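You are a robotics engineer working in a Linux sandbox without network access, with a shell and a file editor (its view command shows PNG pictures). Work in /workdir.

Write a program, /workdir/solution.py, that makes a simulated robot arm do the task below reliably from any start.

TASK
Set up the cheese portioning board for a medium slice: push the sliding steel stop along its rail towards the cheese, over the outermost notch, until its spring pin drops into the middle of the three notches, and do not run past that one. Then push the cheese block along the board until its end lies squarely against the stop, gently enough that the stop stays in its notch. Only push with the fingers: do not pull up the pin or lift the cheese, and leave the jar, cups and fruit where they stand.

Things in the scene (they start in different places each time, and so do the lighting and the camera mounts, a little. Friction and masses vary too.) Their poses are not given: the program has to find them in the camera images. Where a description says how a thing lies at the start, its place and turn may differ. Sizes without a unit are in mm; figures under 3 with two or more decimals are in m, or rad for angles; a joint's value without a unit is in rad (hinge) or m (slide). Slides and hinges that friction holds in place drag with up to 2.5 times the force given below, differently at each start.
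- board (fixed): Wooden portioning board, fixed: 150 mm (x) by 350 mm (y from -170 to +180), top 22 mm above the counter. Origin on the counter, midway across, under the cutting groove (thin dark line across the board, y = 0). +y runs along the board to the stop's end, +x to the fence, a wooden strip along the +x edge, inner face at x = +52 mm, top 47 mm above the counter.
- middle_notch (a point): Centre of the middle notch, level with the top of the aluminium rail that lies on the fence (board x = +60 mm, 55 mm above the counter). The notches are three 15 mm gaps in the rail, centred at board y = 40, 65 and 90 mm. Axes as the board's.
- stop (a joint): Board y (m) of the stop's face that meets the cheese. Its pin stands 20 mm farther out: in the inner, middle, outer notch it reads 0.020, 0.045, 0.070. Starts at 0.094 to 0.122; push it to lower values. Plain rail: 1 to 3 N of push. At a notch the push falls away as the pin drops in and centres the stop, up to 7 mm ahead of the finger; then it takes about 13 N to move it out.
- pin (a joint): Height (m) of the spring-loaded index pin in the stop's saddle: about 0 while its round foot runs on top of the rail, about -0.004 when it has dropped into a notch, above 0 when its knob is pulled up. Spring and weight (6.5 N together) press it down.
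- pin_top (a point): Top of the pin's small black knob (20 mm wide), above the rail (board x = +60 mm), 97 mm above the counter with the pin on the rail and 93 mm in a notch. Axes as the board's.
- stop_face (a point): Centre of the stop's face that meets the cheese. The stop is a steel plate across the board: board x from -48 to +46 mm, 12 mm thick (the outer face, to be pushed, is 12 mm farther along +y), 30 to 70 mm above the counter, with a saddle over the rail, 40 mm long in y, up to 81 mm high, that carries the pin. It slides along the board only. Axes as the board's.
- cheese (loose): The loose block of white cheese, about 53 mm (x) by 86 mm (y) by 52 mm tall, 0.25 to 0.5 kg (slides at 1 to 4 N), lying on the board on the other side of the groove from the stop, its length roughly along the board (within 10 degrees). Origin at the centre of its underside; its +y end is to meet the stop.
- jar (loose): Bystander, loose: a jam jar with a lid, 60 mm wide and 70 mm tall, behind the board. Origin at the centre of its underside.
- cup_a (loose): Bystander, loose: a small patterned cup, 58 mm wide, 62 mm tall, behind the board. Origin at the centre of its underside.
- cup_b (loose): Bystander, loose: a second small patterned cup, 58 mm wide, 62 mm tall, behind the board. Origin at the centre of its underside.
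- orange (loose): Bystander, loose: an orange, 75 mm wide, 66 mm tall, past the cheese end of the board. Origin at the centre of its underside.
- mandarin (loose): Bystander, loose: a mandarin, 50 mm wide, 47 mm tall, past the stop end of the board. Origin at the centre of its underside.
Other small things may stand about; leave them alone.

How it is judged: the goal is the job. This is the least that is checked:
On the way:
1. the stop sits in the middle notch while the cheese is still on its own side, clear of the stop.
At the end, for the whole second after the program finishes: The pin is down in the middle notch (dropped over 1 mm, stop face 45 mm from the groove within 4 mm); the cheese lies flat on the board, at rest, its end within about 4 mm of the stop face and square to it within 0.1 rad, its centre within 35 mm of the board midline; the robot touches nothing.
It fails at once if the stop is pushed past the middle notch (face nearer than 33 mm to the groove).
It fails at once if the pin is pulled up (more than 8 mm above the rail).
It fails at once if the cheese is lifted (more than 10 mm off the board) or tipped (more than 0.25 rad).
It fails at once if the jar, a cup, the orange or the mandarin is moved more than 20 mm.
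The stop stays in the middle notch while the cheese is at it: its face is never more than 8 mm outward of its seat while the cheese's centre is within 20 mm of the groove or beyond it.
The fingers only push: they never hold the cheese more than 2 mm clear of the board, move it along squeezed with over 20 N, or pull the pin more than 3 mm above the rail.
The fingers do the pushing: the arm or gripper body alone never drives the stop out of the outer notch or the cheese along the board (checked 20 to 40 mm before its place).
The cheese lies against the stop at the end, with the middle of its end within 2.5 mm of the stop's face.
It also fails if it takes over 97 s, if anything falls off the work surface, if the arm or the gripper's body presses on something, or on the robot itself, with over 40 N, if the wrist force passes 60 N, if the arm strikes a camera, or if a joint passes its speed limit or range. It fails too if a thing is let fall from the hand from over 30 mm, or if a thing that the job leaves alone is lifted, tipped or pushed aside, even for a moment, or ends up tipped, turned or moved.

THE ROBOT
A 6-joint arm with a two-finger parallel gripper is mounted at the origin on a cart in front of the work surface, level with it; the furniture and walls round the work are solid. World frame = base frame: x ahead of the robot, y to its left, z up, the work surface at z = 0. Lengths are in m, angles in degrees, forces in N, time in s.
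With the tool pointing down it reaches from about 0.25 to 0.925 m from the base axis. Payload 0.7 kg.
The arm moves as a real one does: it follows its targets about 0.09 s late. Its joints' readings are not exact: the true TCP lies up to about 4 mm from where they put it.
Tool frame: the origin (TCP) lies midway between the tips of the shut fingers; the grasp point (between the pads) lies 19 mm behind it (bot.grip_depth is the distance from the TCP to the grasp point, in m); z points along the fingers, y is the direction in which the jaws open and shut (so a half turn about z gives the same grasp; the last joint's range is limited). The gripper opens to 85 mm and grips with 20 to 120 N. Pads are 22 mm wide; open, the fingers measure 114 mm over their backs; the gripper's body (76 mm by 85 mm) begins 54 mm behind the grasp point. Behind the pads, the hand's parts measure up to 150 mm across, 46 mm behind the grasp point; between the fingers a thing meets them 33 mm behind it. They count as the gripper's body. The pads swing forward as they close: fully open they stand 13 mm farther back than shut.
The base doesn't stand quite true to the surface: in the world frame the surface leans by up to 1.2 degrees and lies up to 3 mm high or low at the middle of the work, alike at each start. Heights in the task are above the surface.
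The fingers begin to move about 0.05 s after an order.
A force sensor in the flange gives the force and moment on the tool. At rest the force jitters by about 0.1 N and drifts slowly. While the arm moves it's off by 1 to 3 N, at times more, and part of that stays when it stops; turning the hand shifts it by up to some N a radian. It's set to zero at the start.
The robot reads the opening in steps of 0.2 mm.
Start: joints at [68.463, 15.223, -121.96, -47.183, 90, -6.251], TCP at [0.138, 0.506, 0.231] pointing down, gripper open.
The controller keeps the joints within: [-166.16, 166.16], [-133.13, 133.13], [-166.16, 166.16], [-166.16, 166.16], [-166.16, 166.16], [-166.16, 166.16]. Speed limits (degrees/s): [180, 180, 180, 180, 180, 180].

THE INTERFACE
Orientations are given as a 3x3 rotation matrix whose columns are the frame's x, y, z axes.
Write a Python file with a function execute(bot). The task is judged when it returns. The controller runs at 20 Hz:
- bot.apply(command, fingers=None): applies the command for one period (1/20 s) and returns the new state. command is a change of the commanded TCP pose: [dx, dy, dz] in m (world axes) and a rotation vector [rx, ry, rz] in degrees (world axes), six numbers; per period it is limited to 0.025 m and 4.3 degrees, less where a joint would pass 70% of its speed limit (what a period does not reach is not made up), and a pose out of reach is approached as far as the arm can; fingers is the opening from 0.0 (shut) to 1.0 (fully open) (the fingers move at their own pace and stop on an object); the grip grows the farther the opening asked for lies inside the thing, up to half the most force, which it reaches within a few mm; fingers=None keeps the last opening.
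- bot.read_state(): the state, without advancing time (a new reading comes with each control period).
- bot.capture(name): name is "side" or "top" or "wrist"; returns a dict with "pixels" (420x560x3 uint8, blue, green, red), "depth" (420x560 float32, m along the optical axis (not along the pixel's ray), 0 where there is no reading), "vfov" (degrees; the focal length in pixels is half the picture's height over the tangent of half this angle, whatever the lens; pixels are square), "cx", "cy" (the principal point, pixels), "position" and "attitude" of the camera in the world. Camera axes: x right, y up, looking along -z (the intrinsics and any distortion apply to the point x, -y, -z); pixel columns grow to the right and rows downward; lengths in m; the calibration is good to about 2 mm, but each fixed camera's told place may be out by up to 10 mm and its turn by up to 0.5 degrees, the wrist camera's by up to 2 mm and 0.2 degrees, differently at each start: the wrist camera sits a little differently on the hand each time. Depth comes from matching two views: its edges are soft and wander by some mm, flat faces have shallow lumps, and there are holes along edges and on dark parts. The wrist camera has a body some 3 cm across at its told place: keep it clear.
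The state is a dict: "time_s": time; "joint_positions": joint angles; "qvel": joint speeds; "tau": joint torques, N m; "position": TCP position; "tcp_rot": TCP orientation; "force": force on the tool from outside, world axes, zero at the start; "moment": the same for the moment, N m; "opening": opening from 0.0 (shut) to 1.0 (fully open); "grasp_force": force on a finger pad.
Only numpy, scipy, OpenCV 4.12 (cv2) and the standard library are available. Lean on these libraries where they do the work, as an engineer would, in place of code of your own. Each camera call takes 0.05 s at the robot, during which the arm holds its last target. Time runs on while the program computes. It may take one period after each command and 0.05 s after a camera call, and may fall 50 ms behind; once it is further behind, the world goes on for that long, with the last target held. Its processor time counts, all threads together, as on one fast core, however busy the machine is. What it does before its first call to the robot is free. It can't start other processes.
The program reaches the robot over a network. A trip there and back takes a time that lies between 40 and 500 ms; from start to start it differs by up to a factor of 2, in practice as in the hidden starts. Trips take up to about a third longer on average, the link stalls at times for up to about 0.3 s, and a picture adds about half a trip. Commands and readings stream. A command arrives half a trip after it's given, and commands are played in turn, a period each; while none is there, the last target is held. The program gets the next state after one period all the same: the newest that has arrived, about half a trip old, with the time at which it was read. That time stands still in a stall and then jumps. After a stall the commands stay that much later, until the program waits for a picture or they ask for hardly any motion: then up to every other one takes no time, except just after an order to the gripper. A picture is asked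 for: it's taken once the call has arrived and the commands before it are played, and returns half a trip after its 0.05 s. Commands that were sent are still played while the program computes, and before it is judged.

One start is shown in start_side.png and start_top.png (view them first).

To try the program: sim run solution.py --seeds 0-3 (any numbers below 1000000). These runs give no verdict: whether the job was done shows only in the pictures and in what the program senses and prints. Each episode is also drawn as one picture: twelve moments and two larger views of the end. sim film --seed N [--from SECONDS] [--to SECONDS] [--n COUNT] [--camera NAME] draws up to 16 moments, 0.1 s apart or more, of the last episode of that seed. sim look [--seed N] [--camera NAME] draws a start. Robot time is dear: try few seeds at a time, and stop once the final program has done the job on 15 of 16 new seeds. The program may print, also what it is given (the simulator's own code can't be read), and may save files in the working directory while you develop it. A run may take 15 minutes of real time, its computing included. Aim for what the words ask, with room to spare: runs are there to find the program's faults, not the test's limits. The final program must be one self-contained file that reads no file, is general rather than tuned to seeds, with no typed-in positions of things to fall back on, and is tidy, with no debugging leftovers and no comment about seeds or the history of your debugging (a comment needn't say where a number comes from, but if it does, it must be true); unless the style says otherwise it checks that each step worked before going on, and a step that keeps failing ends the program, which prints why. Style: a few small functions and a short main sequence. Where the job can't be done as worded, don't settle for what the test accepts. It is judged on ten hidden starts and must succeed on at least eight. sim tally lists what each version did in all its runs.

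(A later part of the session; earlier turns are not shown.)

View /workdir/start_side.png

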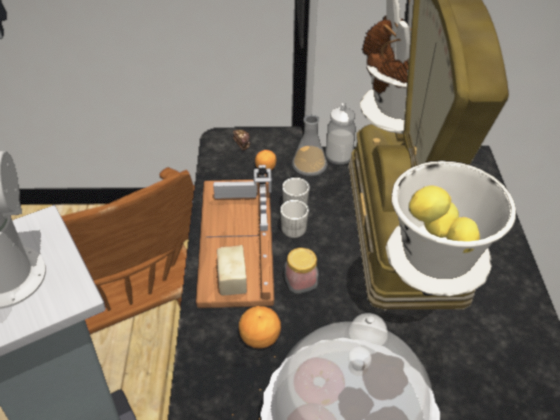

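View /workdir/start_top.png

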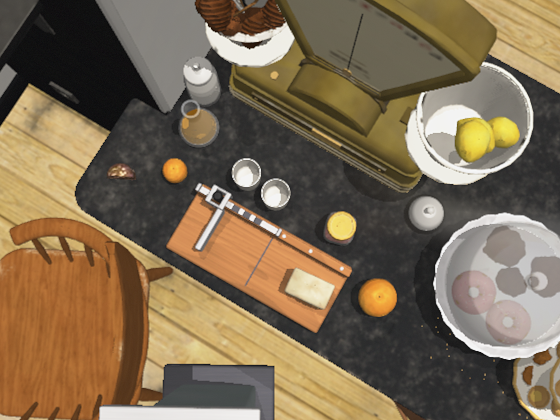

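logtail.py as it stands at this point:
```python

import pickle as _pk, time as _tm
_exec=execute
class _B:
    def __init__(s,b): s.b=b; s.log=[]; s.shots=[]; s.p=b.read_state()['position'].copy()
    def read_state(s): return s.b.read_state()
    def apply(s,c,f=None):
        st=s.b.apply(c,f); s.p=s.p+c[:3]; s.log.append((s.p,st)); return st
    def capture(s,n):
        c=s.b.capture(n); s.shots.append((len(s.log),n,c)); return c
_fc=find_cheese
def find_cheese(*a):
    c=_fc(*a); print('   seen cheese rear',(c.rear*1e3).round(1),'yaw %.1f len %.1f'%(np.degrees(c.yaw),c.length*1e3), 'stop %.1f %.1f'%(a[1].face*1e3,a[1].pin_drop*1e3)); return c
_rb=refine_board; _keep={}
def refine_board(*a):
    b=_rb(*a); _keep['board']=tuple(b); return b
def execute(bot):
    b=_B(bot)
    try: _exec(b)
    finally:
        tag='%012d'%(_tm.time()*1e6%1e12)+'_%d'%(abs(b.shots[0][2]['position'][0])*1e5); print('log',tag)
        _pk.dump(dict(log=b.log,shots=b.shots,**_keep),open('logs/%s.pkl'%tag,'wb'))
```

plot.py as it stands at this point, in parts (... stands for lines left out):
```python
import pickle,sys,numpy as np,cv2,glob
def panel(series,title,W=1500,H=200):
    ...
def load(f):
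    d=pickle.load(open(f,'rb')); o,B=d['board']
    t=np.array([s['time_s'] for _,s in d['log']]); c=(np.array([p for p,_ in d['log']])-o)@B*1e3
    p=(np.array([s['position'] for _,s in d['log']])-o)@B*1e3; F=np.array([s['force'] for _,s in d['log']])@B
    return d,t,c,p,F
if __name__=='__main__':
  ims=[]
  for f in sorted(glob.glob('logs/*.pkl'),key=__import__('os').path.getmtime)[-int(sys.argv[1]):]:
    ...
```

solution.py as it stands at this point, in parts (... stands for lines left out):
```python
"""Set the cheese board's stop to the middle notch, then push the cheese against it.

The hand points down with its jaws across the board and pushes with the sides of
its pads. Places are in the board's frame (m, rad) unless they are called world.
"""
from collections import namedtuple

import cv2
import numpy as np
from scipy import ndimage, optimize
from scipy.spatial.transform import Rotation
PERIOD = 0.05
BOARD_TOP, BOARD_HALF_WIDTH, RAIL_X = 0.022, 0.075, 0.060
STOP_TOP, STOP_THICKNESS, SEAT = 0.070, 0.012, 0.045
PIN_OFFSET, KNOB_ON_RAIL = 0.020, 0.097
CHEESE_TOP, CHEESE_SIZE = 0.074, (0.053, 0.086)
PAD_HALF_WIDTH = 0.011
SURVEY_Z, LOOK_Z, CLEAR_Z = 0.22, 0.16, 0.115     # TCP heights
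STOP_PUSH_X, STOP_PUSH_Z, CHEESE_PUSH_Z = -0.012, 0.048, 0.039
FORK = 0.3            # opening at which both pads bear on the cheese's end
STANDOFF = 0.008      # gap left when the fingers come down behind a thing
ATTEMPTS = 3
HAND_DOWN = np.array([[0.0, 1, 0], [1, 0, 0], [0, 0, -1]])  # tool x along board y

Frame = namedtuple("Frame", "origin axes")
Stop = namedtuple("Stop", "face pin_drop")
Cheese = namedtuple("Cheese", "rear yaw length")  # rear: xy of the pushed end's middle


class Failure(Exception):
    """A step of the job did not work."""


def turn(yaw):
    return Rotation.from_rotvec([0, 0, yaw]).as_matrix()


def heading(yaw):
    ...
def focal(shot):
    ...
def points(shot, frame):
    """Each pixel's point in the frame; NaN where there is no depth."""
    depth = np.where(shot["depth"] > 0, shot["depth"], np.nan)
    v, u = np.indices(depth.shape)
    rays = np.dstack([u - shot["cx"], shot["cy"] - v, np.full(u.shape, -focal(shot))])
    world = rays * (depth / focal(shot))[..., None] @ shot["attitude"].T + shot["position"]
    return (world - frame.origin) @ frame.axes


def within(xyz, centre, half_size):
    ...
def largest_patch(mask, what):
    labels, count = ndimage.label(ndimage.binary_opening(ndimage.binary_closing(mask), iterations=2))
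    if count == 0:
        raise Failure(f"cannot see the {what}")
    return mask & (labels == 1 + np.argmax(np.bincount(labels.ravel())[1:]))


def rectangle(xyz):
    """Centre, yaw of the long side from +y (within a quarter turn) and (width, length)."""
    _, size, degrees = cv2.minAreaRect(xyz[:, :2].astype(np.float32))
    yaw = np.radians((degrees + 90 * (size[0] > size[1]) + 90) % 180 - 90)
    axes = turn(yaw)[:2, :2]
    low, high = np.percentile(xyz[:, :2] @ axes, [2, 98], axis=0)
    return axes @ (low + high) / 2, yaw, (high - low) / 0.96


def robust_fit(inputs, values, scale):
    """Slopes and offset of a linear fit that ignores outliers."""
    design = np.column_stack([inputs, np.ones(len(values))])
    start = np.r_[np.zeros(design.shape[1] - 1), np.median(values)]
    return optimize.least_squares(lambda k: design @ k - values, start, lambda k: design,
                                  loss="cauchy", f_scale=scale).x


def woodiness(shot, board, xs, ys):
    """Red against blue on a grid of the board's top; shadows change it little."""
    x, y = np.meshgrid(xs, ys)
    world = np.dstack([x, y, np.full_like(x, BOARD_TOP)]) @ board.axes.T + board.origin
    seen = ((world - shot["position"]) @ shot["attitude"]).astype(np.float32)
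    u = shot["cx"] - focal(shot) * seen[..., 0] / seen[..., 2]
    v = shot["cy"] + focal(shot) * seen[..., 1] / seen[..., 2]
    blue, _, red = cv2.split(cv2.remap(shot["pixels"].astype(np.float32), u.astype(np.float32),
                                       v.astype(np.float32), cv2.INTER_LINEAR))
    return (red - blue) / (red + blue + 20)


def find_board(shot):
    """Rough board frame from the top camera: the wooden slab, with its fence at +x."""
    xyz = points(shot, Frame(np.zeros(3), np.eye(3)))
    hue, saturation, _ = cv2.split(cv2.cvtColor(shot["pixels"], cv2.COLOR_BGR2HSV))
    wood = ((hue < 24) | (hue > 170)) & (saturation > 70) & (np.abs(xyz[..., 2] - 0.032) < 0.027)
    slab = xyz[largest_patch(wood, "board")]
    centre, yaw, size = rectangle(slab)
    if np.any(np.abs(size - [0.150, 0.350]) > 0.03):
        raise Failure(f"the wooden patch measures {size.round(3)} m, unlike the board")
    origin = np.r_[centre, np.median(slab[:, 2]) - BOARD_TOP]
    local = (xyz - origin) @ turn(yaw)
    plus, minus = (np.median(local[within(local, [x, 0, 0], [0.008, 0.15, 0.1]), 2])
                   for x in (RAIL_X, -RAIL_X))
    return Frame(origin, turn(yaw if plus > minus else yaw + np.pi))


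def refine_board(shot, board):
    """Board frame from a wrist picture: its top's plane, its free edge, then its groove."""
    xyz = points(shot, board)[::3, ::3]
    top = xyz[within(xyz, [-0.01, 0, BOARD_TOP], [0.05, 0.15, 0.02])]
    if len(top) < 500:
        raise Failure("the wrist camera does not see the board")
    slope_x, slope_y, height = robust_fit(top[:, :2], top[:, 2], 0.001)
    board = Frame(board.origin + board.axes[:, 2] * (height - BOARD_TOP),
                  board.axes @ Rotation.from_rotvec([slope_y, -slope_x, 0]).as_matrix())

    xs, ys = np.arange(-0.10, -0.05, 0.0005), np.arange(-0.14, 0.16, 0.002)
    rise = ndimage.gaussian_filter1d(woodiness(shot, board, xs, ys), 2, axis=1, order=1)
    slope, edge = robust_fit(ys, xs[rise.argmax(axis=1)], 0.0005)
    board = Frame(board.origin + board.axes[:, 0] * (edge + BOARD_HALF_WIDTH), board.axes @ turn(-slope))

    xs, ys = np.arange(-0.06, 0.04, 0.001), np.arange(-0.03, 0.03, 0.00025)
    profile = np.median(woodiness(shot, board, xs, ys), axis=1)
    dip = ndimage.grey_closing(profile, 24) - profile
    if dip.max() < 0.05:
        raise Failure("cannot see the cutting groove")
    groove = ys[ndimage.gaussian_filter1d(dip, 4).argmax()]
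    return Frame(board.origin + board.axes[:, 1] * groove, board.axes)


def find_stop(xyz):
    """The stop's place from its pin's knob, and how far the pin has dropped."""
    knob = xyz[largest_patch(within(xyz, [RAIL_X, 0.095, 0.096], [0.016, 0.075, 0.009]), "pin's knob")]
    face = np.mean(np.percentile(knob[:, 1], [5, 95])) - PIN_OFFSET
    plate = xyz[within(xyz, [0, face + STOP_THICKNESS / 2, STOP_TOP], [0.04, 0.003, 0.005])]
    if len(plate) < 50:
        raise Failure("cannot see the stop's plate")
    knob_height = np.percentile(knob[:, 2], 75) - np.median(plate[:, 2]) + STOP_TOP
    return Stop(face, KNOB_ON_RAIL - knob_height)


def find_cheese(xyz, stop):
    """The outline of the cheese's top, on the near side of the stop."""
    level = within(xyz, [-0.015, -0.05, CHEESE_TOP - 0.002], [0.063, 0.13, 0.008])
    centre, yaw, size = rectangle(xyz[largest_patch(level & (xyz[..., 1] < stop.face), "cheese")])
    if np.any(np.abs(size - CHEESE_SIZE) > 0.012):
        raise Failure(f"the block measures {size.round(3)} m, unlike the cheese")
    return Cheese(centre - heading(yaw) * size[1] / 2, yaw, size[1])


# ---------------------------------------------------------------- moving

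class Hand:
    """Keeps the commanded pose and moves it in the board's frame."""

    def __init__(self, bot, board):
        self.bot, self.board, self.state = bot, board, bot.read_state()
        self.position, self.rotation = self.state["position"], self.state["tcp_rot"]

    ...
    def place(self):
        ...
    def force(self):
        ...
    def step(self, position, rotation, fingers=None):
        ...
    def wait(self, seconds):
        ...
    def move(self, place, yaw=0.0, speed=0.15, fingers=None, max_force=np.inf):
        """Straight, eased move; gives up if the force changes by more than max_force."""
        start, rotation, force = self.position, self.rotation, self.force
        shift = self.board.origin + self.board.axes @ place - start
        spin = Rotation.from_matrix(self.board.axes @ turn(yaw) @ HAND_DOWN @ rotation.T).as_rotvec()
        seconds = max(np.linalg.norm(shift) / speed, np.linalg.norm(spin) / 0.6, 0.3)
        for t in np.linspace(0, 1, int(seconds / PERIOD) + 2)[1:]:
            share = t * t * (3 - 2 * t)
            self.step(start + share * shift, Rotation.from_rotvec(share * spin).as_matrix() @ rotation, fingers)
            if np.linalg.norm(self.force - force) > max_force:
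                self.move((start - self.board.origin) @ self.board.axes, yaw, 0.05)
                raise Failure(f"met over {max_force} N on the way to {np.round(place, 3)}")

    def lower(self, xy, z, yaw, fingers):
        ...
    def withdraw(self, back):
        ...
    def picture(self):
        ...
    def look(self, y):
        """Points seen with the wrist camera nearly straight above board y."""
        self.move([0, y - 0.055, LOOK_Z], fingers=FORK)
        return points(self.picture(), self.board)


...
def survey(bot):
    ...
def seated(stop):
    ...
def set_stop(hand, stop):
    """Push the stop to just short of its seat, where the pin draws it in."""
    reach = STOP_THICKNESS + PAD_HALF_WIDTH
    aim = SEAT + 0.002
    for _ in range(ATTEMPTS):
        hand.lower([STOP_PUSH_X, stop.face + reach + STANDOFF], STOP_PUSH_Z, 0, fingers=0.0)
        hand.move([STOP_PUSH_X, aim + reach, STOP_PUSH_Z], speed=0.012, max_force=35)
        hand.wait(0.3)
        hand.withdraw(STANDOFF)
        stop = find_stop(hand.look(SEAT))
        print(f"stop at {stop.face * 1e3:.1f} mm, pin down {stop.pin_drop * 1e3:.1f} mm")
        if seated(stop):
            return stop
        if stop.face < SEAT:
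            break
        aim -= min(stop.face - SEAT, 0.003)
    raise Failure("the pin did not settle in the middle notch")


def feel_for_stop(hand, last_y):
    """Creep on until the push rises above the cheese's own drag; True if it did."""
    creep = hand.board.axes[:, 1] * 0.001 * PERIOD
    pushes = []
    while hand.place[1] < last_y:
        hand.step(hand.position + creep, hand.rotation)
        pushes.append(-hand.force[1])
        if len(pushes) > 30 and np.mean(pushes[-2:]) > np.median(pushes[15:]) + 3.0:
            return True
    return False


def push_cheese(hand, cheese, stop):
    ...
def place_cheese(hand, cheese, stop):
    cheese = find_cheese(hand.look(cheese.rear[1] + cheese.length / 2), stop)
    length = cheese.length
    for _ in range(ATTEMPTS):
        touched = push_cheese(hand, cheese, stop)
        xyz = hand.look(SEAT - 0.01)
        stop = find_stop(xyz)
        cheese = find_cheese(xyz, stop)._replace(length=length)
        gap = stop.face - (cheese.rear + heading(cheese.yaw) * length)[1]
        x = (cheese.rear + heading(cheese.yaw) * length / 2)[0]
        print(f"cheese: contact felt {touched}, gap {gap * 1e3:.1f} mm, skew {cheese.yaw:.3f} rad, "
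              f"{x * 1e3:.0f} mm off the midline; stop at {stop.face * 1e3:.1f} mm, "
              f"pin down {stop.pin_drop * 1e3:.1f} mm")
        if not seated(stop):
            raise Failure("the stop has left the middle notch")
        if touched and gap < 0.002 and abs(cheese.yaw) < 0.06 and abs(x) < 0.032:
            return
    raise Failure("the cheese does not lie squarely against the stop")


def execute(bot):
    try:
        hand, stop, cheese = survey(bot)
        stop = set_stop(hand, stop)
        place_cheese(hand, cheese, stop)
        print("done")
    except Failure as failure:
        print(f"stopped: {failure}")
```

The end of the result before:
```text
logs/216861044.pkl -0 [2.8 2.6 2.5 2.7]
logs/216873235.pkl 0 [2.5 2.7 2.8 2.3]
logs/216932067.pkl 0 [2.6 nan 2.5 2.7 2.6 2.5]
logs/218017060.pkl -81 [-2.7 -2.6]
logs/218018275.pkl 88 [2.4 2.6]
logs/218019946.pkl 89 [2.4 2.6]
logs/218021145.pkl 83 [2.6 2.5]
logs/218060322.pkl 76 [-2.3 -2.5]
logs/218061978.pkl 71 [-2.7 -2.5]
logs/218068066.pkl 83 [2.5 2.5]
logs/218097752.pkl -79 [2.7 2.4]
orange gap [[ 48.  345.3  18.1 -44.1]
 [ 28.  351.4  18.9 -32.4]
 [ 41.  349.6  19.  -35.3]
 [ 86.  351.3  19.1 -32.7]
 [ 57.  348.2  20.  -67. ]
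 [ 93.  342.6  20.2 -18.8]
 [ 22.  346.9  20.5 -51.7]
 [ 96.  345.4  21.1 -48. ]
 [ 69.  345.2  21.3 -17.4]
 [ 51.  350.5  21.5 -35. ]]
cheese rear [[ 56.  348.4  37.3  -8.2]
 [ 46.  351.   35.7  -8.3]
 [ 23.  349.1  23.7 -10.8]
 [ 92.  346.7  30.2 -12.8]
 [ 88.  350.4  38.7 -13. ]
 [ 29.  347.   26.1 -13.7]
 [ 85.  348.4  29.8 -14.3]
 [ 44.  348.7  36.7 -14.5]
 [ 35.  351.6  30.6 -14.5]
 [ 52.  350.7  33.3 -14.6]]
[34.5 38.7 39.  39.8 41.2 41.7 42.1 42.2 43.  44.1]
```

```bash
cd /workdir; cat > solution.py <<'E'
"""Set the cheese board's stop to the middle notch, then push the cheese against it.

The hand points down with its jaws across the board and pushes with the sides of
its pads. Places and yaws are in the board's frame (m, rad) unless called world.
"""
from collections import namedtuple

import cv2
import numpy as np
from scipy import ndimage, optimize
from scipy.spatial.transform import Rotation

# Sizes of the things and of the hand.
BOARD_TOP, BOARD_SIZE, FENCE_X, RAIL_X = 0.022, (0.150, 0.350), 0.052, 0.060
STOP_TOP, STOP_THICKNESS, SEAT = 0.070, 0.012, 0.045
PIN_OFFSET, KNOB_ON_RAIL = 0.020, 0.097
CHEESE_TOP, CHEESE_WIDTH, CHEESE_LENGTH = 0.072, 0.053, 0.086
PAD_HALF_WIDTH, FULL_OPENING = 0.011, 0.085
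HAND_DOWN = np.array([[0.0, 1, 0], [1, 0, 0], [0, 0, -1]])  # tool x along board y
PERIOD = 0.05

# Heights of the TCP.
SURVEY_Z, LOOK_Z, CLEAR_Z = 0.22, 0.16, 0.115
STOP_PUSH_Z, CHEESE_PUSH_Z, CHEESE_TURN_Z = 0.048, 0.039, 0.047

FORK = 0.3          # opening at which both pads bear on the cheese's end
STRADDLE = 0.85     # opening that passes loosely over the cheese's width
STANDOFF = 0.007    # gap left when the fingers come down behind a thing
MAX_SKEW = 0.26     # skew that the forward push straightens by itself
CREEP_SPEED, TOUCH_FORCE = 0.001, 3.0
ATTEMPTS = 3

Frame = namedtuple("Frame", "origin axes")
Stop = namedtuple("Stop", "face pin_drop")
Cheese = namedtuple("Cheese", "centre yaw top_length")  # yaw 0: +y end towards the stop


class Failure(Exception):
    """A step of the job did not work."""


def turn(yaw):
    return Rotation.from_rotvec([0, 0, yaw]).as_matrix()


# ---------------------------------------------------------------- seeing

def focal(shot):
    return shot["depth"].shape[0] / 2 / np.tan(np.radians(shot["vfov"] / 2))


def points(shot, frame):
    """Each pixel's point in the frame; NaN where there is no depth."""
    depth = np.where(shot["depth"] > 0, shot["depth"], np.nan)
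    v, u = np.indices(depth.shape)
    rays = np.dstack([u - shot["cx"], shot["cy"] - v, np.full(u.shape, -focal(shot))])
    world = rays * (depth / focal(shot))[..., None] @ shot["attitude"].T + shot["position"]
    return (world - frame.origin) @ frame.axes


def within(xyz, centre, half_size):
    return np.all(np.abs(xyz - centre) < half_size, axis=-1)


def height(xyz, centre, half_size):
    """Median height of the points in a box; NaN if it is nearly empty."""
    z = xyz[within(xyz, centre, half_size), 2]
    return np.median(z) if len(z) > 20 else np.nan


def largest_patch(mask, what):
    labels, count = ndimage.label(ndimage.binary_opening(ndimage.binary_closing(mask), iterations=2))
    if count == 0:
        raise Failure(f"cannot see the {what}")
    return mask & (labels == 1 + np.argmax(np.bincount(labels.ravel())[1:]))


def rectangle(xyz):
    """Centre, yaw of the long side from +y (within a quarter turn) and (width, length)."""
    _, size, degrees = cv2.minAreaRect(xyz[:, :2].astype(np.float32))
    yaw = np.radians((degrees + 90 * (size[0] > size[1]) + 90) % 180 - 90)
    axes = turn(yaw)[:2, :2]
    low, high = np.percentile(xyz[:, :2] @ axes, [2, 98], axis=0)
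    return axes @ (low + high) / 2, yaw, (high - low) / 0.96


def robust_fit(inputs, values, scale):
    """Slopes and offset of a linear fit that ignores outliers."""
    design = np.column_stack([inputs, np.ones(len(values))])
    start = np.r_[np.zeros(design.shape[1] - 1), np.median(values)]
    return optimize.least_squares(lambda k: design @ k - values, start, lambda k: design,
                                  loss="cauchy", f_scale=scale).x


def woodiness(shot, board, xs, ys):
    """Red against blue on a grid of the board's top; shadows change it little."""
    x, y = np.meshgrid(xs, ys)
    world = np.dstack([x, y, np.full_like(x, BOARD_TOP)]) @ board.axes.T + board.origin
    seen = (world - shot["position"]) @ shot["attitude"]
    uv = seen[..., :2] / seen[..., 2:] * [-focal(shot), focal(shot)] + [shot["cx"], shot["cy"]]
    colour = cv2.remap(shot["pixels"].astype(np.float32), uv.astype(np.float32), None, cv2.INTER_LINEAR)
    blue, _, red = cv2.split(colour)
    return (red - blue) / (red + blue + 20)


def find_board(shot):
    """Rough board frame from the top camera: the wooden slab, with its fence at +x."""
    xyz = points(shot, Frame(np.zeros(3), np.eye(3)))
    hue, saturation, _ = cv2.split(cv2.cvtColor(shot["pixels"], cv2.COLOR_BGR2HSV))
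    wood = ((hue < 24) | (hue > 170)) & (saturation > 70) & (np.abs(xyz[..., 2] - 0.032) < 0.027)
    slab = xyz[largest_patch(wood, "board")]
    centre, yaw, size = rectangle(slab)
    if np.any(np.abs(size - BOARD_SIZE) > 0.03):
        raise Failure(f"the wooden patch measures {size.round(3)} m, unlike the board")
    origin = np.r_[centre, np.median(slab[:, 2]) - BOARD_TOP]
    local = (xyz - origin) @ turn(yaw)
    plus, minus = (height(local, [x, 0, 0], [0.008, 0.15, 0.1]) for x in (RAIL_X, -RAIL_X))
    return Frame(origin, turn(yaw if plus > minus else yaw + np.pi))


def refine_board(shot, board):
    """Board frame from a wrist picture: its top's plane, its free edge, then its groove."""
    xyz = points(shot, board)[::3, ::3]
    top = xyz[within(xyz, [-0.01, 0, BOARD_TOP], [0.05, 0.15, 0.02])]
    if len(top) < 500:
        raise Failure("the wrist camera does not see the board")
    slope_x, slope_y, level = robust_fit(top[:, :2], top[:, 2], 0.001)
    board = Frame(board.origin + board.axes[:, 2] * (level - BOARD_TOP),
                  board.axes @ Rotation.from_rotvec([slope_y, -slope_x, 0]).as_matrix())

    xs, ys = np.arange(-0.105, -0.05, 0.0005), np.arange(-0.14, 0.16, 0.002)
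    rise = ndimage.gaussian_filter1d(woodiness(shot, board, xs, ys), 2, axis=1, order=1)
    slope, edge = robust_fit(ys, xs[rise.argmax(axis=1)], 0.0005)
    board = Frame(board.origin + board.axes[:, 0] * (edge + BOARD_SIZE[0] / 2), board.axes @ turn(-slope))

    xs, ys = np.arange(-0.06, 0.04, 0.001), np.arange(-0.035, 0.035, 0.00025)
    profile = np.median(woodiness(shot, board, xs, ys), axis=1)
    dip = ndimage.grey_closing(profile, 24) - profile
    if dip.max() < 0.05:
        raise Failure("cannot see the cutting groove")
    groove = ys[ndimage.gaussian_filter1d(dip, 4).argmax()]
    return Frame(board.origin + board.axes[:, 1] * groove, board.axes)


def find_stop(xyz):
    """The stop's place from its pin's knob, and the pin's drop from the knob's height."""
    knob = xyz[largest_patch(within(xyz, [RAIL_X, 0.095, 0.096], [0.016, 0.075, 0.009]), "pin's knob")]
    face = np.mean(np.percentile(knob[:, 1], [5, 95])) - PIN_OFFSET
    plate = height(xyz, [0, face + STOP_THICKNESS / 2, STOP_TOP], [0.04, 0.003, 0.005])
    if np.isnan(plate):
        raise Failure("cannot see the stop's plate")
    return Stop(face, KNOB_ON_RAIL - STOP_TOP - (np.percentile(knob[:, 2], 75) - plate))


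def find_cheese(xyz, stop):
    """The cheese's pose from the outline of its top, on the near side of the stop."""
    level = within(xyz, [-0.015, -0.05, CHEESE_TOP], [0.065, 0.13, 0.008]) & (xyz[..., 1] < stop.face)
    top = xyz[largest_patch(level, "cheese")]
    centre, yaw, size = rectangle(top)
    if np.any(np.abs(size - [CHEESE_WIDTH, CHEESE_LENGTH]) > 0.012):
        raise Failure(f"the block measures {size.round(3)} m, unlike the cheese")
    # The top falls away by about 1 mm towards the +y end, and rises as much towards the other.
    local = (top - [*centre, CHEESE_TOP]) @ turn(yaw)
    fall_ahead, fall_behind = (height(local, [0, side * 0.023, 0], [0.014, 0.004, 0.006])
                               - height(local, [0, side * 0.035, 0], [0.014, 0.004, 0.006])
                               for side in (1, -1))
    if fall_behind > fall_ahead + 0.001:
        yaw -= np.copysign(np.pi, yaw)
    return Cheese(centre, yaw, size[1])


# ---------------------------------------------------------------- moving

class Hand:
    """Keeps the commanded pose and moves it in the board's frame."""

    def __init__(self, bot, board):
        self.bot, self.board, self.state = bot, board, bot.read_state()
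        self.position, self.rotation = self.state["position"], self.state["tcp_rot"]
        self.yaw = 0.0

    def place(self):
        return (self.position - self.board.origin) @ self.board.axes

    def force(self):
        return self.state["force"] @ self.board.axes

    def step(self, position, rotation, fingers=None):
        spin = Rotation.from_matrix(rotation @ self.rotation.T).as_rotvec(degrees=True)
        self.state = self.bot.apply(np.r_[position - self.position, spin], fingers)
        self.position, self.rotation = position, rotation

    def wait(self, seconds):
        for _ in range(round(seconds / PERIOD)):
            self.step(self.position, self.rotation)

    def move(self, place, yaw=0.0, speed=0.15, spin=0.8, fingers=None, max_force=np.inf):
        """Straight, eased move. If the force changes by over max_force, go back and return False."""
        origin, axes = self.board
        start, start_yaw, start_force = self.place(), self.yaw, self.force()
        askew = Rotation.from_matrix(self.rotation @ (axes @ turn(start_yaw) @ HAND_DOWN).T)
        seconds = max(np.linalg.norm(place - start) / speed,
                      (abs(yaw - start_yaw) + askew.magnitude()) / spin, 0.3)
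        for t in np.linspace(0, 1, int(seconds / PERIOD) + 2)[1:]:
            share = t * t * (3 - 2 * t)
            self.yaw = start_yaw + share * (yaw - start_yaw)
            self.step(origin + axes @ (start + share * (place - start)),
                      (askew ** (1 - share)).as_matrix() @ axes @ turn(self.yaw) @ HAND_DOWN, fingers)
            if np.linalg.norm(self.force() - start_force) > max_force:
                print(f"met over {max_force} N on the way to {np.round(place, 3)}")
                self.move(start, start_yaw, 0.04)
                return False
        return True

    def lower(self, xy, z, yaw, fingers):
        """Go over a spot and come straight down on it; False if something is in the way."""
        self.move([*xy, CLEAR_Z], yaw, fingers=fingers)
        self.wait(0.3)
        return self.move([*xy, z], yaw, 0.04, max_force=10)

    def withdraw(self, shift=0.0, twist=0.0):
        """Ease off what was pushed, then rise clear of everything on the board."""
        x, y, z = self.place()
        self.move([x, y + shift, z], self.yaw + twist, 0.03)
        self.move([x, y + shift, CLEAR_Z], self.yaw, 0.1)

    def picture(self):
        self.wait(0.4)
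        return self.bot.capture("wrist")

    def look(self, y):
        """Points seen with the wrist camera nearly straight above board y."""
        self.move([0, y - 0.055, LOOK_Z], fingers=FORK)
        return points(self.picture(), self.board)


def push_stop(hand, stop, aim):
    """Push the stop's outer side with the shut fingers until its face is at aim."""
    reach = STOP_THICKNESS + PAD_HALF_WIDTH
    x = -0.012  # keeps the finger links away from the knob
    if hand.lower([x, stop.face + reach + STANDOFF], STOP_PUSH_Z, 0.0, fingers=0.0):
        hand.move([x, aim + reach, STOP_PUSH_Z], speed=0.008, max_force=40)
        hand.wait(0.3)
        hand.withdraw(shift=STANDOFF)


def turn_cheese(hand, cheese):
    """Straddle the cheese with open jaws and twist: each pad pushes one of its sides round."""
    half_gap = STRADDLE * FULL_OPENING / 2
    free_play = (np.arccos(CHEESE_WIDTH / 2 / np.hypot(half_gap, PAD_HALF_WIDTH))
                 - np.arctan2(PAD_HALF_WIDTH, half_gap))
    twist = np.clip(-cheese.yaw, -2.0, 2.0)
    lead = np.copysign(free_play, twist)
    yaw = cheese.yaw - np.pi * (cheese.yaw > 0.7)     # stays in the last joint's range
    goal = [-0.01, max(cheese.centre[1], -0.095)]     # room from the fence and the board's end
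    if hand.lower(cheese.centre, CHEESE_TURN_Z, yaw, STRADDLE):
        turned = hand.move([*goal, CHEESE_TURN_Z], yaw + twist + lead, 0.015, spin=0.3, max_force=12)
        hand.withdraw(twist=-lead * turned)


def feel_for_stop(hand, last_y):
    """Creep on until the push rises above the cheese's own drag; True if it did."""
    pushes = []
    while hand.place()[1] < last_y:
        hand.step(hand.position + hand.board.axes[:, 1] * CREEP_SPEED * PERIOD, hand.rotation)
        pushes.append(-hand.force()[1])
        if len(pushes) > 30 and np.mean(pushes[-2:]) > np.median(pushes[15:]) + TOUCH_FORCE:
            return True
    return False


def push_cheese(hand, cheese, stop):
    """Push with both pads: steer the cheese square and towards mid-board, then ease it home."""
    reach = CHEESE_LENGTH / 2 + PAD_HALF_WIDTH
    home = stop.face - CHEESE_LENGTH / 2 - reach
    start = cheese.centre - turn(cheese.yaw)[:2, 1] * (reach + STANDOFF)
    start[0] = min(start[0], FENCE_X - 0.028)         # the fork's half width, with a margin
    square_y = max(home - 0.02, start[1])
    sidestep = 0.15 * (square_y - start[1])
    x = cheese.centre[0] - np.clip(cheese.centre[0], -sidestep, sidestep)
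    if not hand.lower(start, CHEESE_PUSH_Z, cheese.yaw, FORK):
        return False
    touched = (hand.move([x, square_y, CHEESE_PUSH_Z], speed=0.018, max_force=12)
               and hand.move([x, home - 0.005, CHEESE_PUSH_Z], speed=0.01, max_force=12)
               and feel_for_stop(hand, home + 0.007))
    hand.withdraw(shift=-STANDOFF)
    return touched


# ---------------------------------------------------------------- the job

def survey(bot):
    """Find the board, bring the hand over it and measure everything from there."""
    hand = Hand(bot, find_board(bot.capture("top")))
    hand.move([0, 0.04, SURVEY_Z], speed=0.22)
    shot = hand.picture()
    hand.board = refine_board(shot, hand.board)
    xyz = points(shot, hand.board)
    stop = find_stop(xyz)
    return hand, stop, find_cheese(xyz, stop)


def seated(stop):
    print(f"stop at {stop.face * 1e3:.1f} mm, pin down {stop.pin_drop * 1e3:.1f} mm")
    return abs(stop.face - SEAT) < 0.003 and stop.pin_drop > 0.003


def set_stop(hand, stop):
    """Push the stop to just short of its seat, where the pin draws it in."""
    for attempt in range(ATTEMPTS):
        push_stop(hand, stop, SEAT + 0.002 * (1 - attempt))
        stop = find_stop(hand.look(max(hand.place()[1] - 0.03, SEAT)))
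        if seated(stop):
            return stop
        if stop.face < SEAT - 0.003:
            break
    raise Failure("the pin did not settle in the middle notch")


def line_up_cheese(hand, cheese, stop):
    """Turn the cheese, if need be, until its +y end points roughly at the stop."""
    for turns in range(ATTEMPTS + 1):
        cheese = find_cheese(hand.look(cheese.centre[1]), stop)
        print(f"cheese at {np.round(cheese.centre * 1e3)} mm, skew {cheese.yaw:.2f} rad")
        if abs(cheese.yaw) < MAX_SKEW:
            return cheese
        if turns < ATTEMPTS:
            turn_cheese(hand, cheese)
    raise Failure("the cheese will not turn along the board")


def seat_cheese(hand, cheese, stop):
    """Push the cheese home, then check it and the stop from above."""
    top_length = cheese.top_length
    for _ in range(ATTEMPTS):
        touched = push_cheese(hand, cheese, stop)
        xyz = hand.look(SEAT - 0.01)
        stop = find_stop(xyz)
        if not seated(stop):
            raise Failure("the stop has left the middle notch")
        cheese = find_cheese(xyz, stop)
        # Depth blurs over a narrow gap, so the gap is taken from the cheese's free end.
        gap = stop.face - (cheese.centre[1] - cheese.top_length / 2) - top_length
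        print(f"cheese: touch felt {touched}, gap {gap * 1e3:.1f} mm, skew {cheese.yaw:.3f} rad, "
              f"{cheese.centre[0] * 1e3:.0f} mm off the midline")
        if touched and gap < 0.002 and abs(cheese.yaw) < 0.06 and abs(cheese.centre[0]) < 0.032:
            return
    raise Failure("the cheese does not lie squarely against the stop")


def execute(bot):
    try:
        hand, stop, cheese = survey(bot)
        stop = set_stop(hand, stop)
        cheese = line_up_cheese(hand, cheese, stop)
        seat_cheese(hand, cheese, stop)
        print("done")
    except Failure as failure:
        print(f"stopped: {failure}")
E
python3 - <<'E'
s=open('logtail.py').read()
a=s.index('_fc=find_cheese'); b=s.index('_rb=')
open('logtail.py','w').write(s[:a]+s[b:])
E
cat > t.py <<'E'
import pickle,glob,os,time
from solution import *
for f in sorted(glob.glob('logs/*.pkl'),key=os.path.getmtime):
    d=pickle.load(open(f,'rb')); t=time.process_time(); b0=find_board(d['shots'][0][2]); b=refine_board(d['shots'][1][2],b0); x=points(d['shots'][1][2],b); s=find_stop(x); c=find_cheese(x,s)
    print(((b.origin-b0.origin)@b.axes*1e3).round(1),((b.origin-d['board'][0])*1e3).round(1),round(s.face*1e3,1),c.centre.round(3),np.degrees(c.yaw).round(),round(time.process_time()-t,2))
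E
python3 t.py; cat solution.py logtail.py > dev.py; sim run dev.py --seeds 23,64,92 | grep -v printed; python3 plot.py 3
```

View /workdir/a.png

```text
[12.4 -9.9  2. ] [-0.  0. -0.] 102.7 [-0.025 -0.081] 11.0 0.44
[-2.4 -6.7 -3.7] [-0. -0. -0.] 106.9 [ 0.009 -0.089] 2.0 0.34
[ -2.3 -11.9  -5.4] [-0.  -0.1  0. ] 107.2 [-0.017 -0.105] -20.0 0.33
[-2.3 -3.5  4.6] [ 0. -0.  0.] 115.8 [-0.015 -0.071] 99.0 0.29
[ 8.8 -3.5 -9.3] [ 0. -0.  0.] 96.1 [-0.02  -0.122] 88.0 0.3
[ -0.5 -14.3   7.3] [ 0.  0. -0.] 109.3 [-0.011 -0.072] 87.0 0.29
[-0.5  0.5  0.8] [0. 0. 0.] 113.8 [-0.014 -0.123] 82.0 0.32
[-5.1  8.8  4.4] [ 0. -0.  0.] 102.2 [-0.009 -0.091] -104.0 0.29
[ -3.9 -12.5  -0.2] [0. 0. 0.] 114.4 [-0.01 -0.07] -109.0 0.32
[6.1 1.5 3.5] [0. 0. 0.] 119.6 [-0.013 -0.088] 81.0 0.28
[-0.8  0.9  9.7] [ 0.  0. -0.] 110.5 [-0.016 -0.109] -78.0 0.29
seed 23: ran (82.04 s)
  peaks (forces smoothed over 0.04 s; joint_speed as a share of its limit): {'wrist_N': 26.2, 'joint_speed': 0.39}
    stop at 46.8 mm, pin down 4.2 mm
    cheese at [ -15. -123.] mm, skew 1.43 rad
    cheese at [ -9. -93.] mm, skew 0.02 rad
    stop at 46.7 mm, pin down 4.2 mm
    cheese: touch felt True, gap 10.0 mm, skew 0.001 rad, -1 mm off the midline
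    stop at 46.7 mm, pin down 4.3 mm
    cheese: touch felt True, gap 10.1 mm, skew 0.000 rad, -1 mm off the midline
    stop at 47.0 mm, pin down 4.2 mm
    cheese: touch felt True, gap 10.1 mm, skew -0.000 rad, -1 mm off the midline
    stopped: the cheese does not lie squarely against the stop
    log 218703784851_32913
seed 64: ran (53.28 s)
  peaks (forces smoothed over 0.04 s; joint_speed as a share of its limit): {'wrist_N': 29.2, 'joint_speed': 0.39}
    stop at 46.8 mm, pin down 4.4 mm
    cheese at [-11. -70.] mm, skew -1.90 rad
    cheese at [-10. -69.] mm, skew -0.02 rad
    stop at 46.6 mm, pin down 4.3 mm
    cheese: touch felt True, gap 0.5 mm, skew -0.001 rad, -1 mm off the midline
    done
    log 218593130195_36092
seed 92: ran (71.94 s)
  peaks (forces smoothed over 0.04 s; joint_speed as a share of its limit): {'wrist_N': 26.53, 'joint_speed': 0.42}
    stop at 47.8 mm, pin down 2.8 mm
    stop at 46.4 mm, pin down 4.5 mm
    cheese at [ -14. -107.] mm, skew -2.70 rad
    cheese at [ -5. -90.] mm, skew -0.73 rad
    cheese at [ -9. -88.] mm, skew -0.03 rad
    stop at 45.6 mm, pin down 4.5 mm
    cheese: touch felt True, gap -0.1 mm, skew -0.003 rad, -0 mm off the midline
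    done
    log 218687801267_32727
seed 23 drawn, picture: /workdir/pics/film_22_23.png
seed 64 drawn, picture: /workdir/pics/film_22_64.png
seed 92 drawn, picture: /workdir/pics/film_22_92.png
3 run
```

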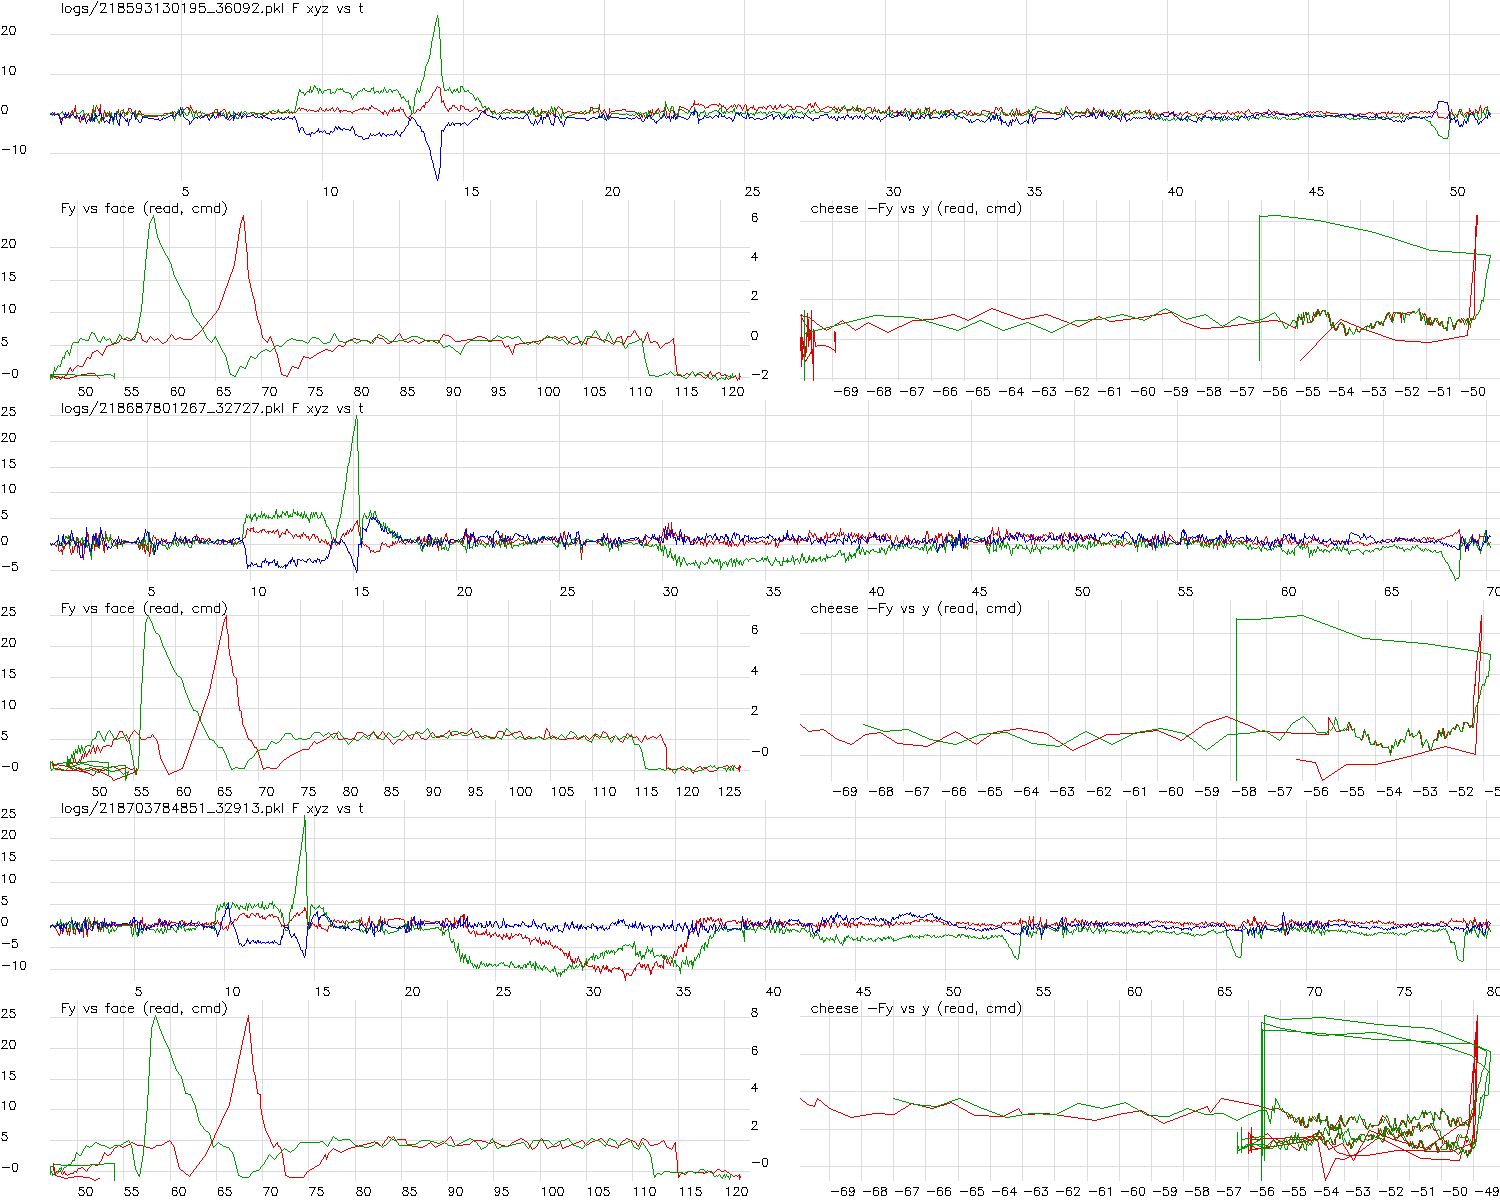

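```bash
cd /workdir; sim film --seed 23 --from 24 --to 36 --n 12 --camera wrist; sim film --seed 23 --from 22 --to 38 --n 12 --camera side
```

View /workdir/pics/film_22_23.png

```text
picture: /workdir/pics/part_0_23.png
picture: /workdir/pics/part_1_23.png
```

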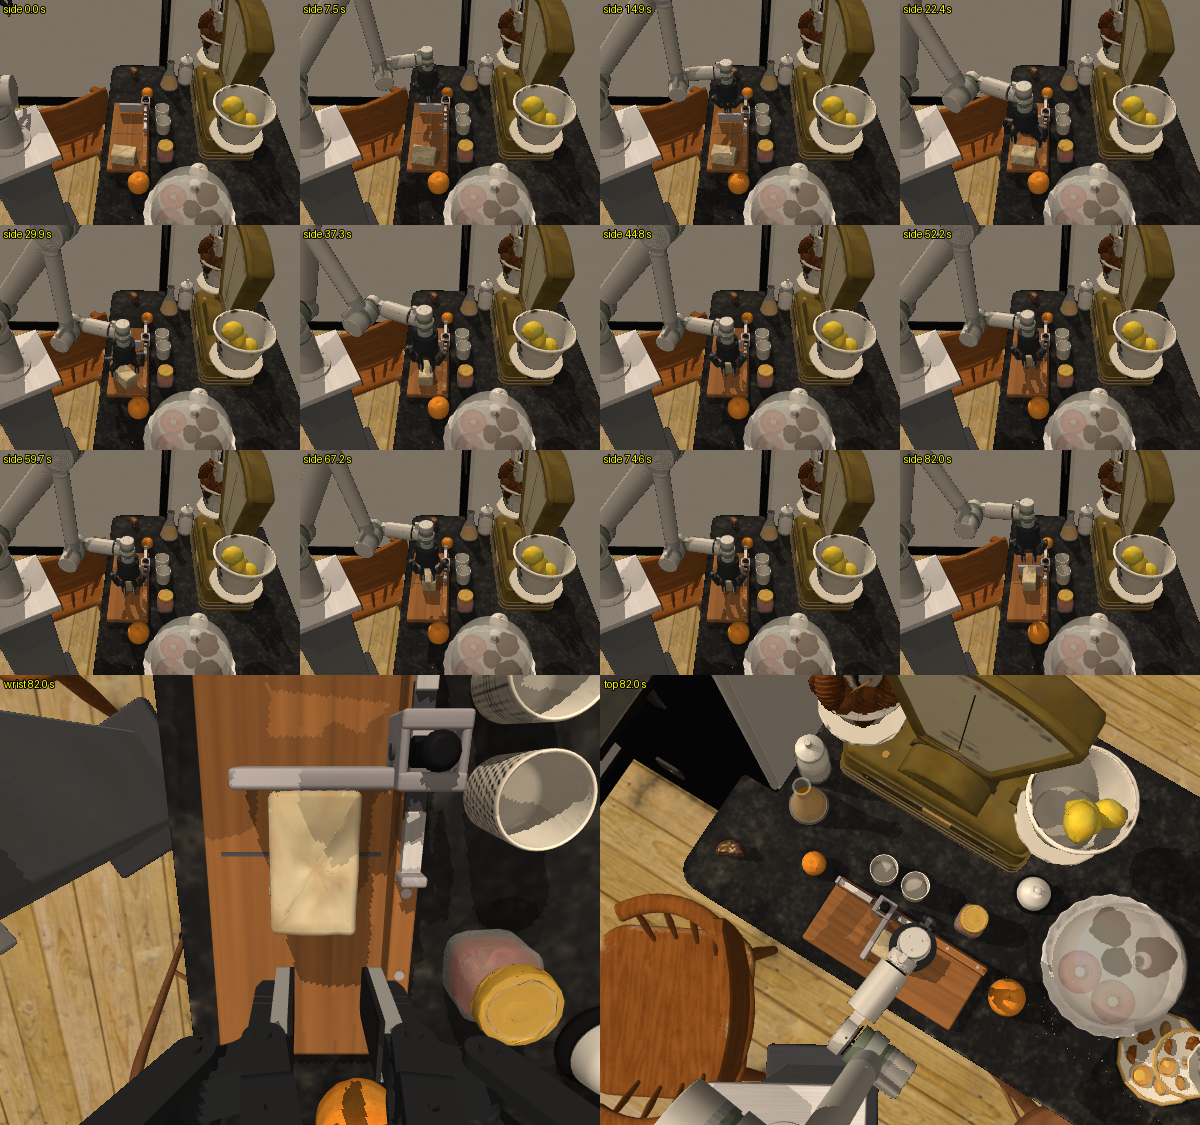

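View /workdir/pics/part_0_23.png

```bash
cd /workdir; cat > t.py <<'E'
import glob,os,numpy as np,sys
from plot import load
for f in sorted(glob.glob('logs/*.pkl'),key=os.path.getmtime)[-int(sys.argv[1]):]:
    d,t,c,p,F=load(f); g=np.array([s['grasp_force'] for _,s in d['log']]); q=np.array([s['joint_positions'] for _,s in d['log']]); op=np.array([s['opening'] for _,s in d['log']])
    k=(op>.7)&(p[:,2]<50)
    b=(p[:,2]<42)&(p[:,1]>-60)&(p[:,1]<-30); i=np.nonzero(b)[0]; pk=i[np.argmax(-F[i,1])]
    a=np.nonzero((p[:,2]<52)&(p[:,1]>60))[0]; pa=a[np.argmax(F[a,1])]
    print(f[-22:],'turn pad force',g[k].max().round(1) if k.any() else '-','other',g[~k&(op>.1)].max().round(1),'q6',q[:,5].min().round(),q[:,5].max().round(),'notch peak at %.1f'%(p[pa,1]-23),'touch %.1f N at y %.1f, creep %.1f mm'%(-F[pk,1]+np.median(F[pk-60:pk-20,1]),p[pk,1],(np.abs(np.diff(c[i,1])-.05)<.002).sum()*.05),'max stall %.2f'%np.diff(t)[~np.isin(np.arange(1,len(t)),[s[0] for s in d['shots']])].max())
E
python3 t.py 3
```

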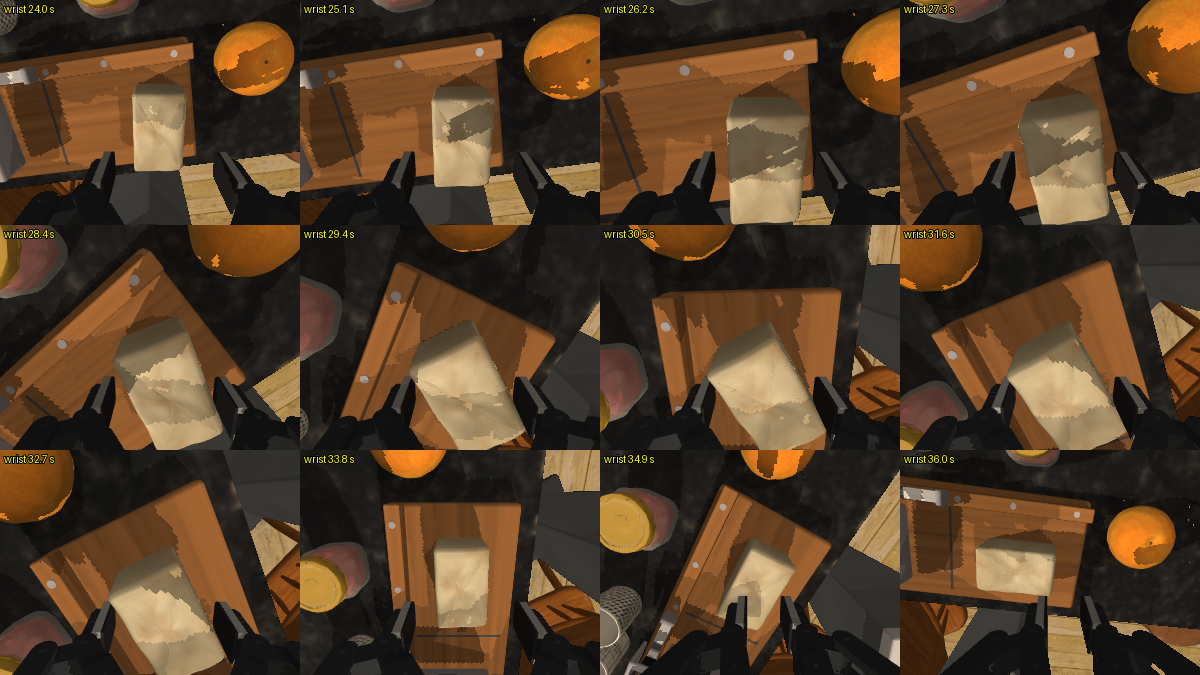

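```text
218593130195_36092.pkl turn pad force 0.4 other 3.0 q6 -116.0 21.0 notch peak at 68.0 touch 5.4 N at y -49.5, creep 6.2 mm max stall 0.28
218687801267_32727.pkl turn pad force 0.4 other 3.0 q6 -129.0 52.0 notch peak at 66.1 touch 6.1 N at y -51.1, creep 4.8 mm max stall 0.26
218703784851_32913.pkl turn pad force 0.6 other 3.2 q6 -114.0 103.0 notch peak at 68.5 touch 7.0 N at y -48.9, creep 20.2 mm max stall 0.27
```

```bash
cd /workdir; python3 - <<'E'
s=open('solution.py').read()
def rep(a,b):
    global s
    assert s.count(a)==1,a
    s=s.replace(a,b)
rep('''    twist = np.clip(-cheese.yaw, -2.0, 2.0)
    lead = np.copysign(free_play, twist)
    yaw = cheese.yaw - np.pi * (cheese.yaw > 0.7)     # stays in the last joint's range
    goal = [-0.01, max(cheese.centre[1], -0.095)]     # room from the fence and the board's end
    if hand.lower(cheese.centre, CHEESE_TURN_Z, yaw, STRADDLE):
        turned = hand.move([*goal, CHEESE_TURN_Z], yaw + twist + lead, 0.015, spin=0.3, max_force=12)
        hand.withdraw(twist=-lead * turned)
''','''    lead = np.copysign(free_play, -cheese.yaw)
    yaw = cheese.yaw - np.pi * (cheese.yaw > 0.7)     # stays in the last joint's range
    goal = [-0.01, max(cheese.centre[1], -0.095)]     # room from the fence and the board's end
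    across = turn(yaw)[:2, 0]
    aside = cheese.centre + across * (across @ (goal - cheese.centre))
    if hand.lower(cheese.centre, CHEESE_TURN_Z, yaw, STRADDLE):
        # The force reading drifts as the wrist turns, hence the wider limit for the twist.
        turned = (hand.move([*aside, CHEESE_TURN_Z], yaw, 0.015, max_force=12)
                  and hand.move([*goal, CHEESE_TURN_Z], yaw - cheese.yaw + lead, 0.015, 0.35, max_force=22))
        hand.withdraw(twist=-lead if turned else 0.0)
''')
rep('''    for turns in range(ATTEMPTS + 1):
        cheese = find_cheese(hand.look(cheese.centre[1]), stop)
''','''    y = cheese.centre[1]
    for turns in range(ATTEMPTS + 1):
        cheese = find_cheese(hand.look(y), stop)
''')
rep('''            turn_cheese(hand, cheese)
''','''            turn_cheese(hand, cheese)
            y = hand.place()[1]
''')
rep('''    reach = STOP_THICKNESS + PAD_HALF_WIDTH
''','')
rep("stop.face + reach + STANDOFF","stop.face + STOP_REACH + STANDOFF")
rep("aim + reach, STOP_PUSH_Z], speed=0.008","aim + STOP_REACH, STOP_PUSH_Z], speed=0.01")
rep('''HAND_DOWN = np''','''STOP_REACH = STOP_THICKNESS + PAD_HALF_WIDTH  # from the stop's face to the TCP pushing it
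HAND_DOWN = np''')
rep('''SEAT + 0.002 * (1 - attempt))
        stop = find_stop(hand.look(max(hand.place()[1] - 0.03, SEAT)))''','''SEAT + 0.001 - 0.0015 * attempt)
        stop = find_stop(hand.look(hand.place()[1] - STOP_REACH))''')
rep('"""Push the stop to just short of its seat, where the pin draws it in."""','"""Push the stop to just short of its seat, and a little farther if the pin has not dropped."""')
rep("abs(stop.face - SEAT) < 0.003 and","abs(stop.face - SEAT) < 0.004 and")
rep("stop.face < SEAT - 0.003","stop.face < SEAT")
open('solution.py','w').write(s)
E
cp t.py stats.py; cat solution.py logtail.py > dev.py; sim run dev.py --seeds 35,57,39,56,80,76 | grep -v printed; python3 stats.py 6
```

```text
seed 35: ran (55.24 s)
  peaks (forces smoothed over 0.04 s; joint_speed as a share of its limit): {'wrist_N': 26.73, 'joint_speed': 0.38}
    stop at 44.8 mm, pin down 4.5 mm
    cheese at [ -21. -124.] mm, skew 1.54 rad
    cheese at [ -9. -83.] mm, skew 0.04 rad
    stop at 44.6 mm, pin down 4.5 mm
    cheese: touch felt True, gap -0.1 mm, skew -0.006 rad, -2 mm off the midline
    done
    log 219076103905_34126
seed 57: ran (52.44 s)
  peaks (forces smoothed over 0.04 s; joint_speed as a share of its limit): {'wrist_N': 26.22, 'joint_speed': 0.39}
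    stop at 45.7 mm, pin down 4.5 mm
    cheese at [-15. -72.] mm, skew 1.74 rad
    cheese at [ -9. -70.] mm, skew 0.02 rad
    stop at 45.6 mm, pin down 4.4 mm
    cheese: touch felt True, gap 0.3 mm, skew -0.001 rad, 1 mm off the midline
    done
    log 219060342006_31981
seed 39: ran (47.18 s)
  peaks (forces smoothed over 0.04 s; joint_speed as a share of its limit): {'wrist_N': 25.76, 'joint_speed': 0.43}
    stop at 46.0 mm, pin down 4.2 mm
    cheese at [-15. -99.] mm, skew -0.60 rad
    cheese at [  -9. -101.] mm, skew -0.02 rad
    stop at 46.1 mm, pin down 4.2 mm
    cheese: touch felt True, gap 0.3 mm, skew -0.001 rad, -1 mm off the midline
    done
    log 219049510792_33462
seed 56: ran (36.53 s)
  peaks (forces smoothed over 0.04 s; joint_speed as a share of its limit): {'wrist_N': 28.85, 'joint_speed': 0.32}
    stop at 46.1 mm, pin down 4.3 mm
    cheese at [   6. -113.] mm, skew -0.01 rad
    stop at 45.7 mm, pin down 4.4 mm
    cheese: touch felt True, gap 0.8 mm, skew 0.009 rad, 1 mm off the midline
    done
    log 219012025934_34091
seed 80: ran (36.93 s)
  peaks (forces smoothed over 0.04 s; joint_speed as a share of its limit): {'wrist_N': 31.67, 'joint_speed': 0.29}
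    stop at 46.1 mm, pin down 4.2 mm
    cheese at [ 10. -95.] mm, skew -0.07 rad
    stop at 46.6 mm, pin down 4.3 mm
    cheese: touch felt True, gap 0.5 mm, skew 0.005 rad, 1 mm off the midline
    done
    log 219160290871_32253
seed 76: ran (37.22 s)
  peaks (forces smoothed over 0.04 s; joint_speed as a share of its limit): {'wrist_N': 27.95, 'joint_speed': 0.26}
    stop at 45.3 mm, pin down 4.3 mm
    cheese at [ -4. -99.] mm, skew -0.09 rad
    stop at 45.9 mm, pin down 4.2 mm
    cheese: touch felt True, gap 0.7 mm, skew 0.000 rad, 1 mm off the midline
    done
    log 219191729426_35096
seed 35 drawn, picture: /workdir/pics/film_28_35.png
seed 39 drawn, picture: /workdir/pics/film_28_39.png
seed 56 drawn, picture: /workdir/pics/film_28_56.png
seed 57 drawn, picture: /workdir/pics/film_28_57.png
seed 76 drawn, picture: /workdir/pics/film_28_76.png
seed 80 drawn, picture: /workdir/pics/film_28_80.png
6 run
219012025934_34091.pkl turn pad force - other 3.0 q6 -111.0 -6.0 notch peak at 65.2 touch 5.6 N at y -51.8, creep 4.5 mm max stall 0.27
219049510792_33462.pkl turn pad force 0.4 other 2.7 q6 -121.0 -6.0 notch peak at 67.1 touch 5.2 N at y -50.6, creep 5.7 mm max stall 0.27
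219060342006_31981.pkl turn pad force 0.4 other 2.9 q6 -93.0 124.0 notch peak at 65.4 touch 5.2 N at y -51.6, creep 5.2 mm max stall 0.27
219076103905_34126.pkl turn pad force 0.8 other 3.0 q6 -112.0 106.0 notch peak at 67.7 touch 4.9 N at y -49.7, creep 7.9 mm max stall 0.25
219160290871_32253.pkl turn pad force - other 2.9 q6 -101.0 -6.0 notch peak at 66.8 touch 5.3 N at y -50.2, creep 6.2 mm max stall 0.24
219191729426_35096.pkl turn pad force - other 2.8 q6 -97.0 -6.0 notch peak at 68.4 touch 4.8 N at y -49.6, creep 7.4 mm max stall 0.24
```

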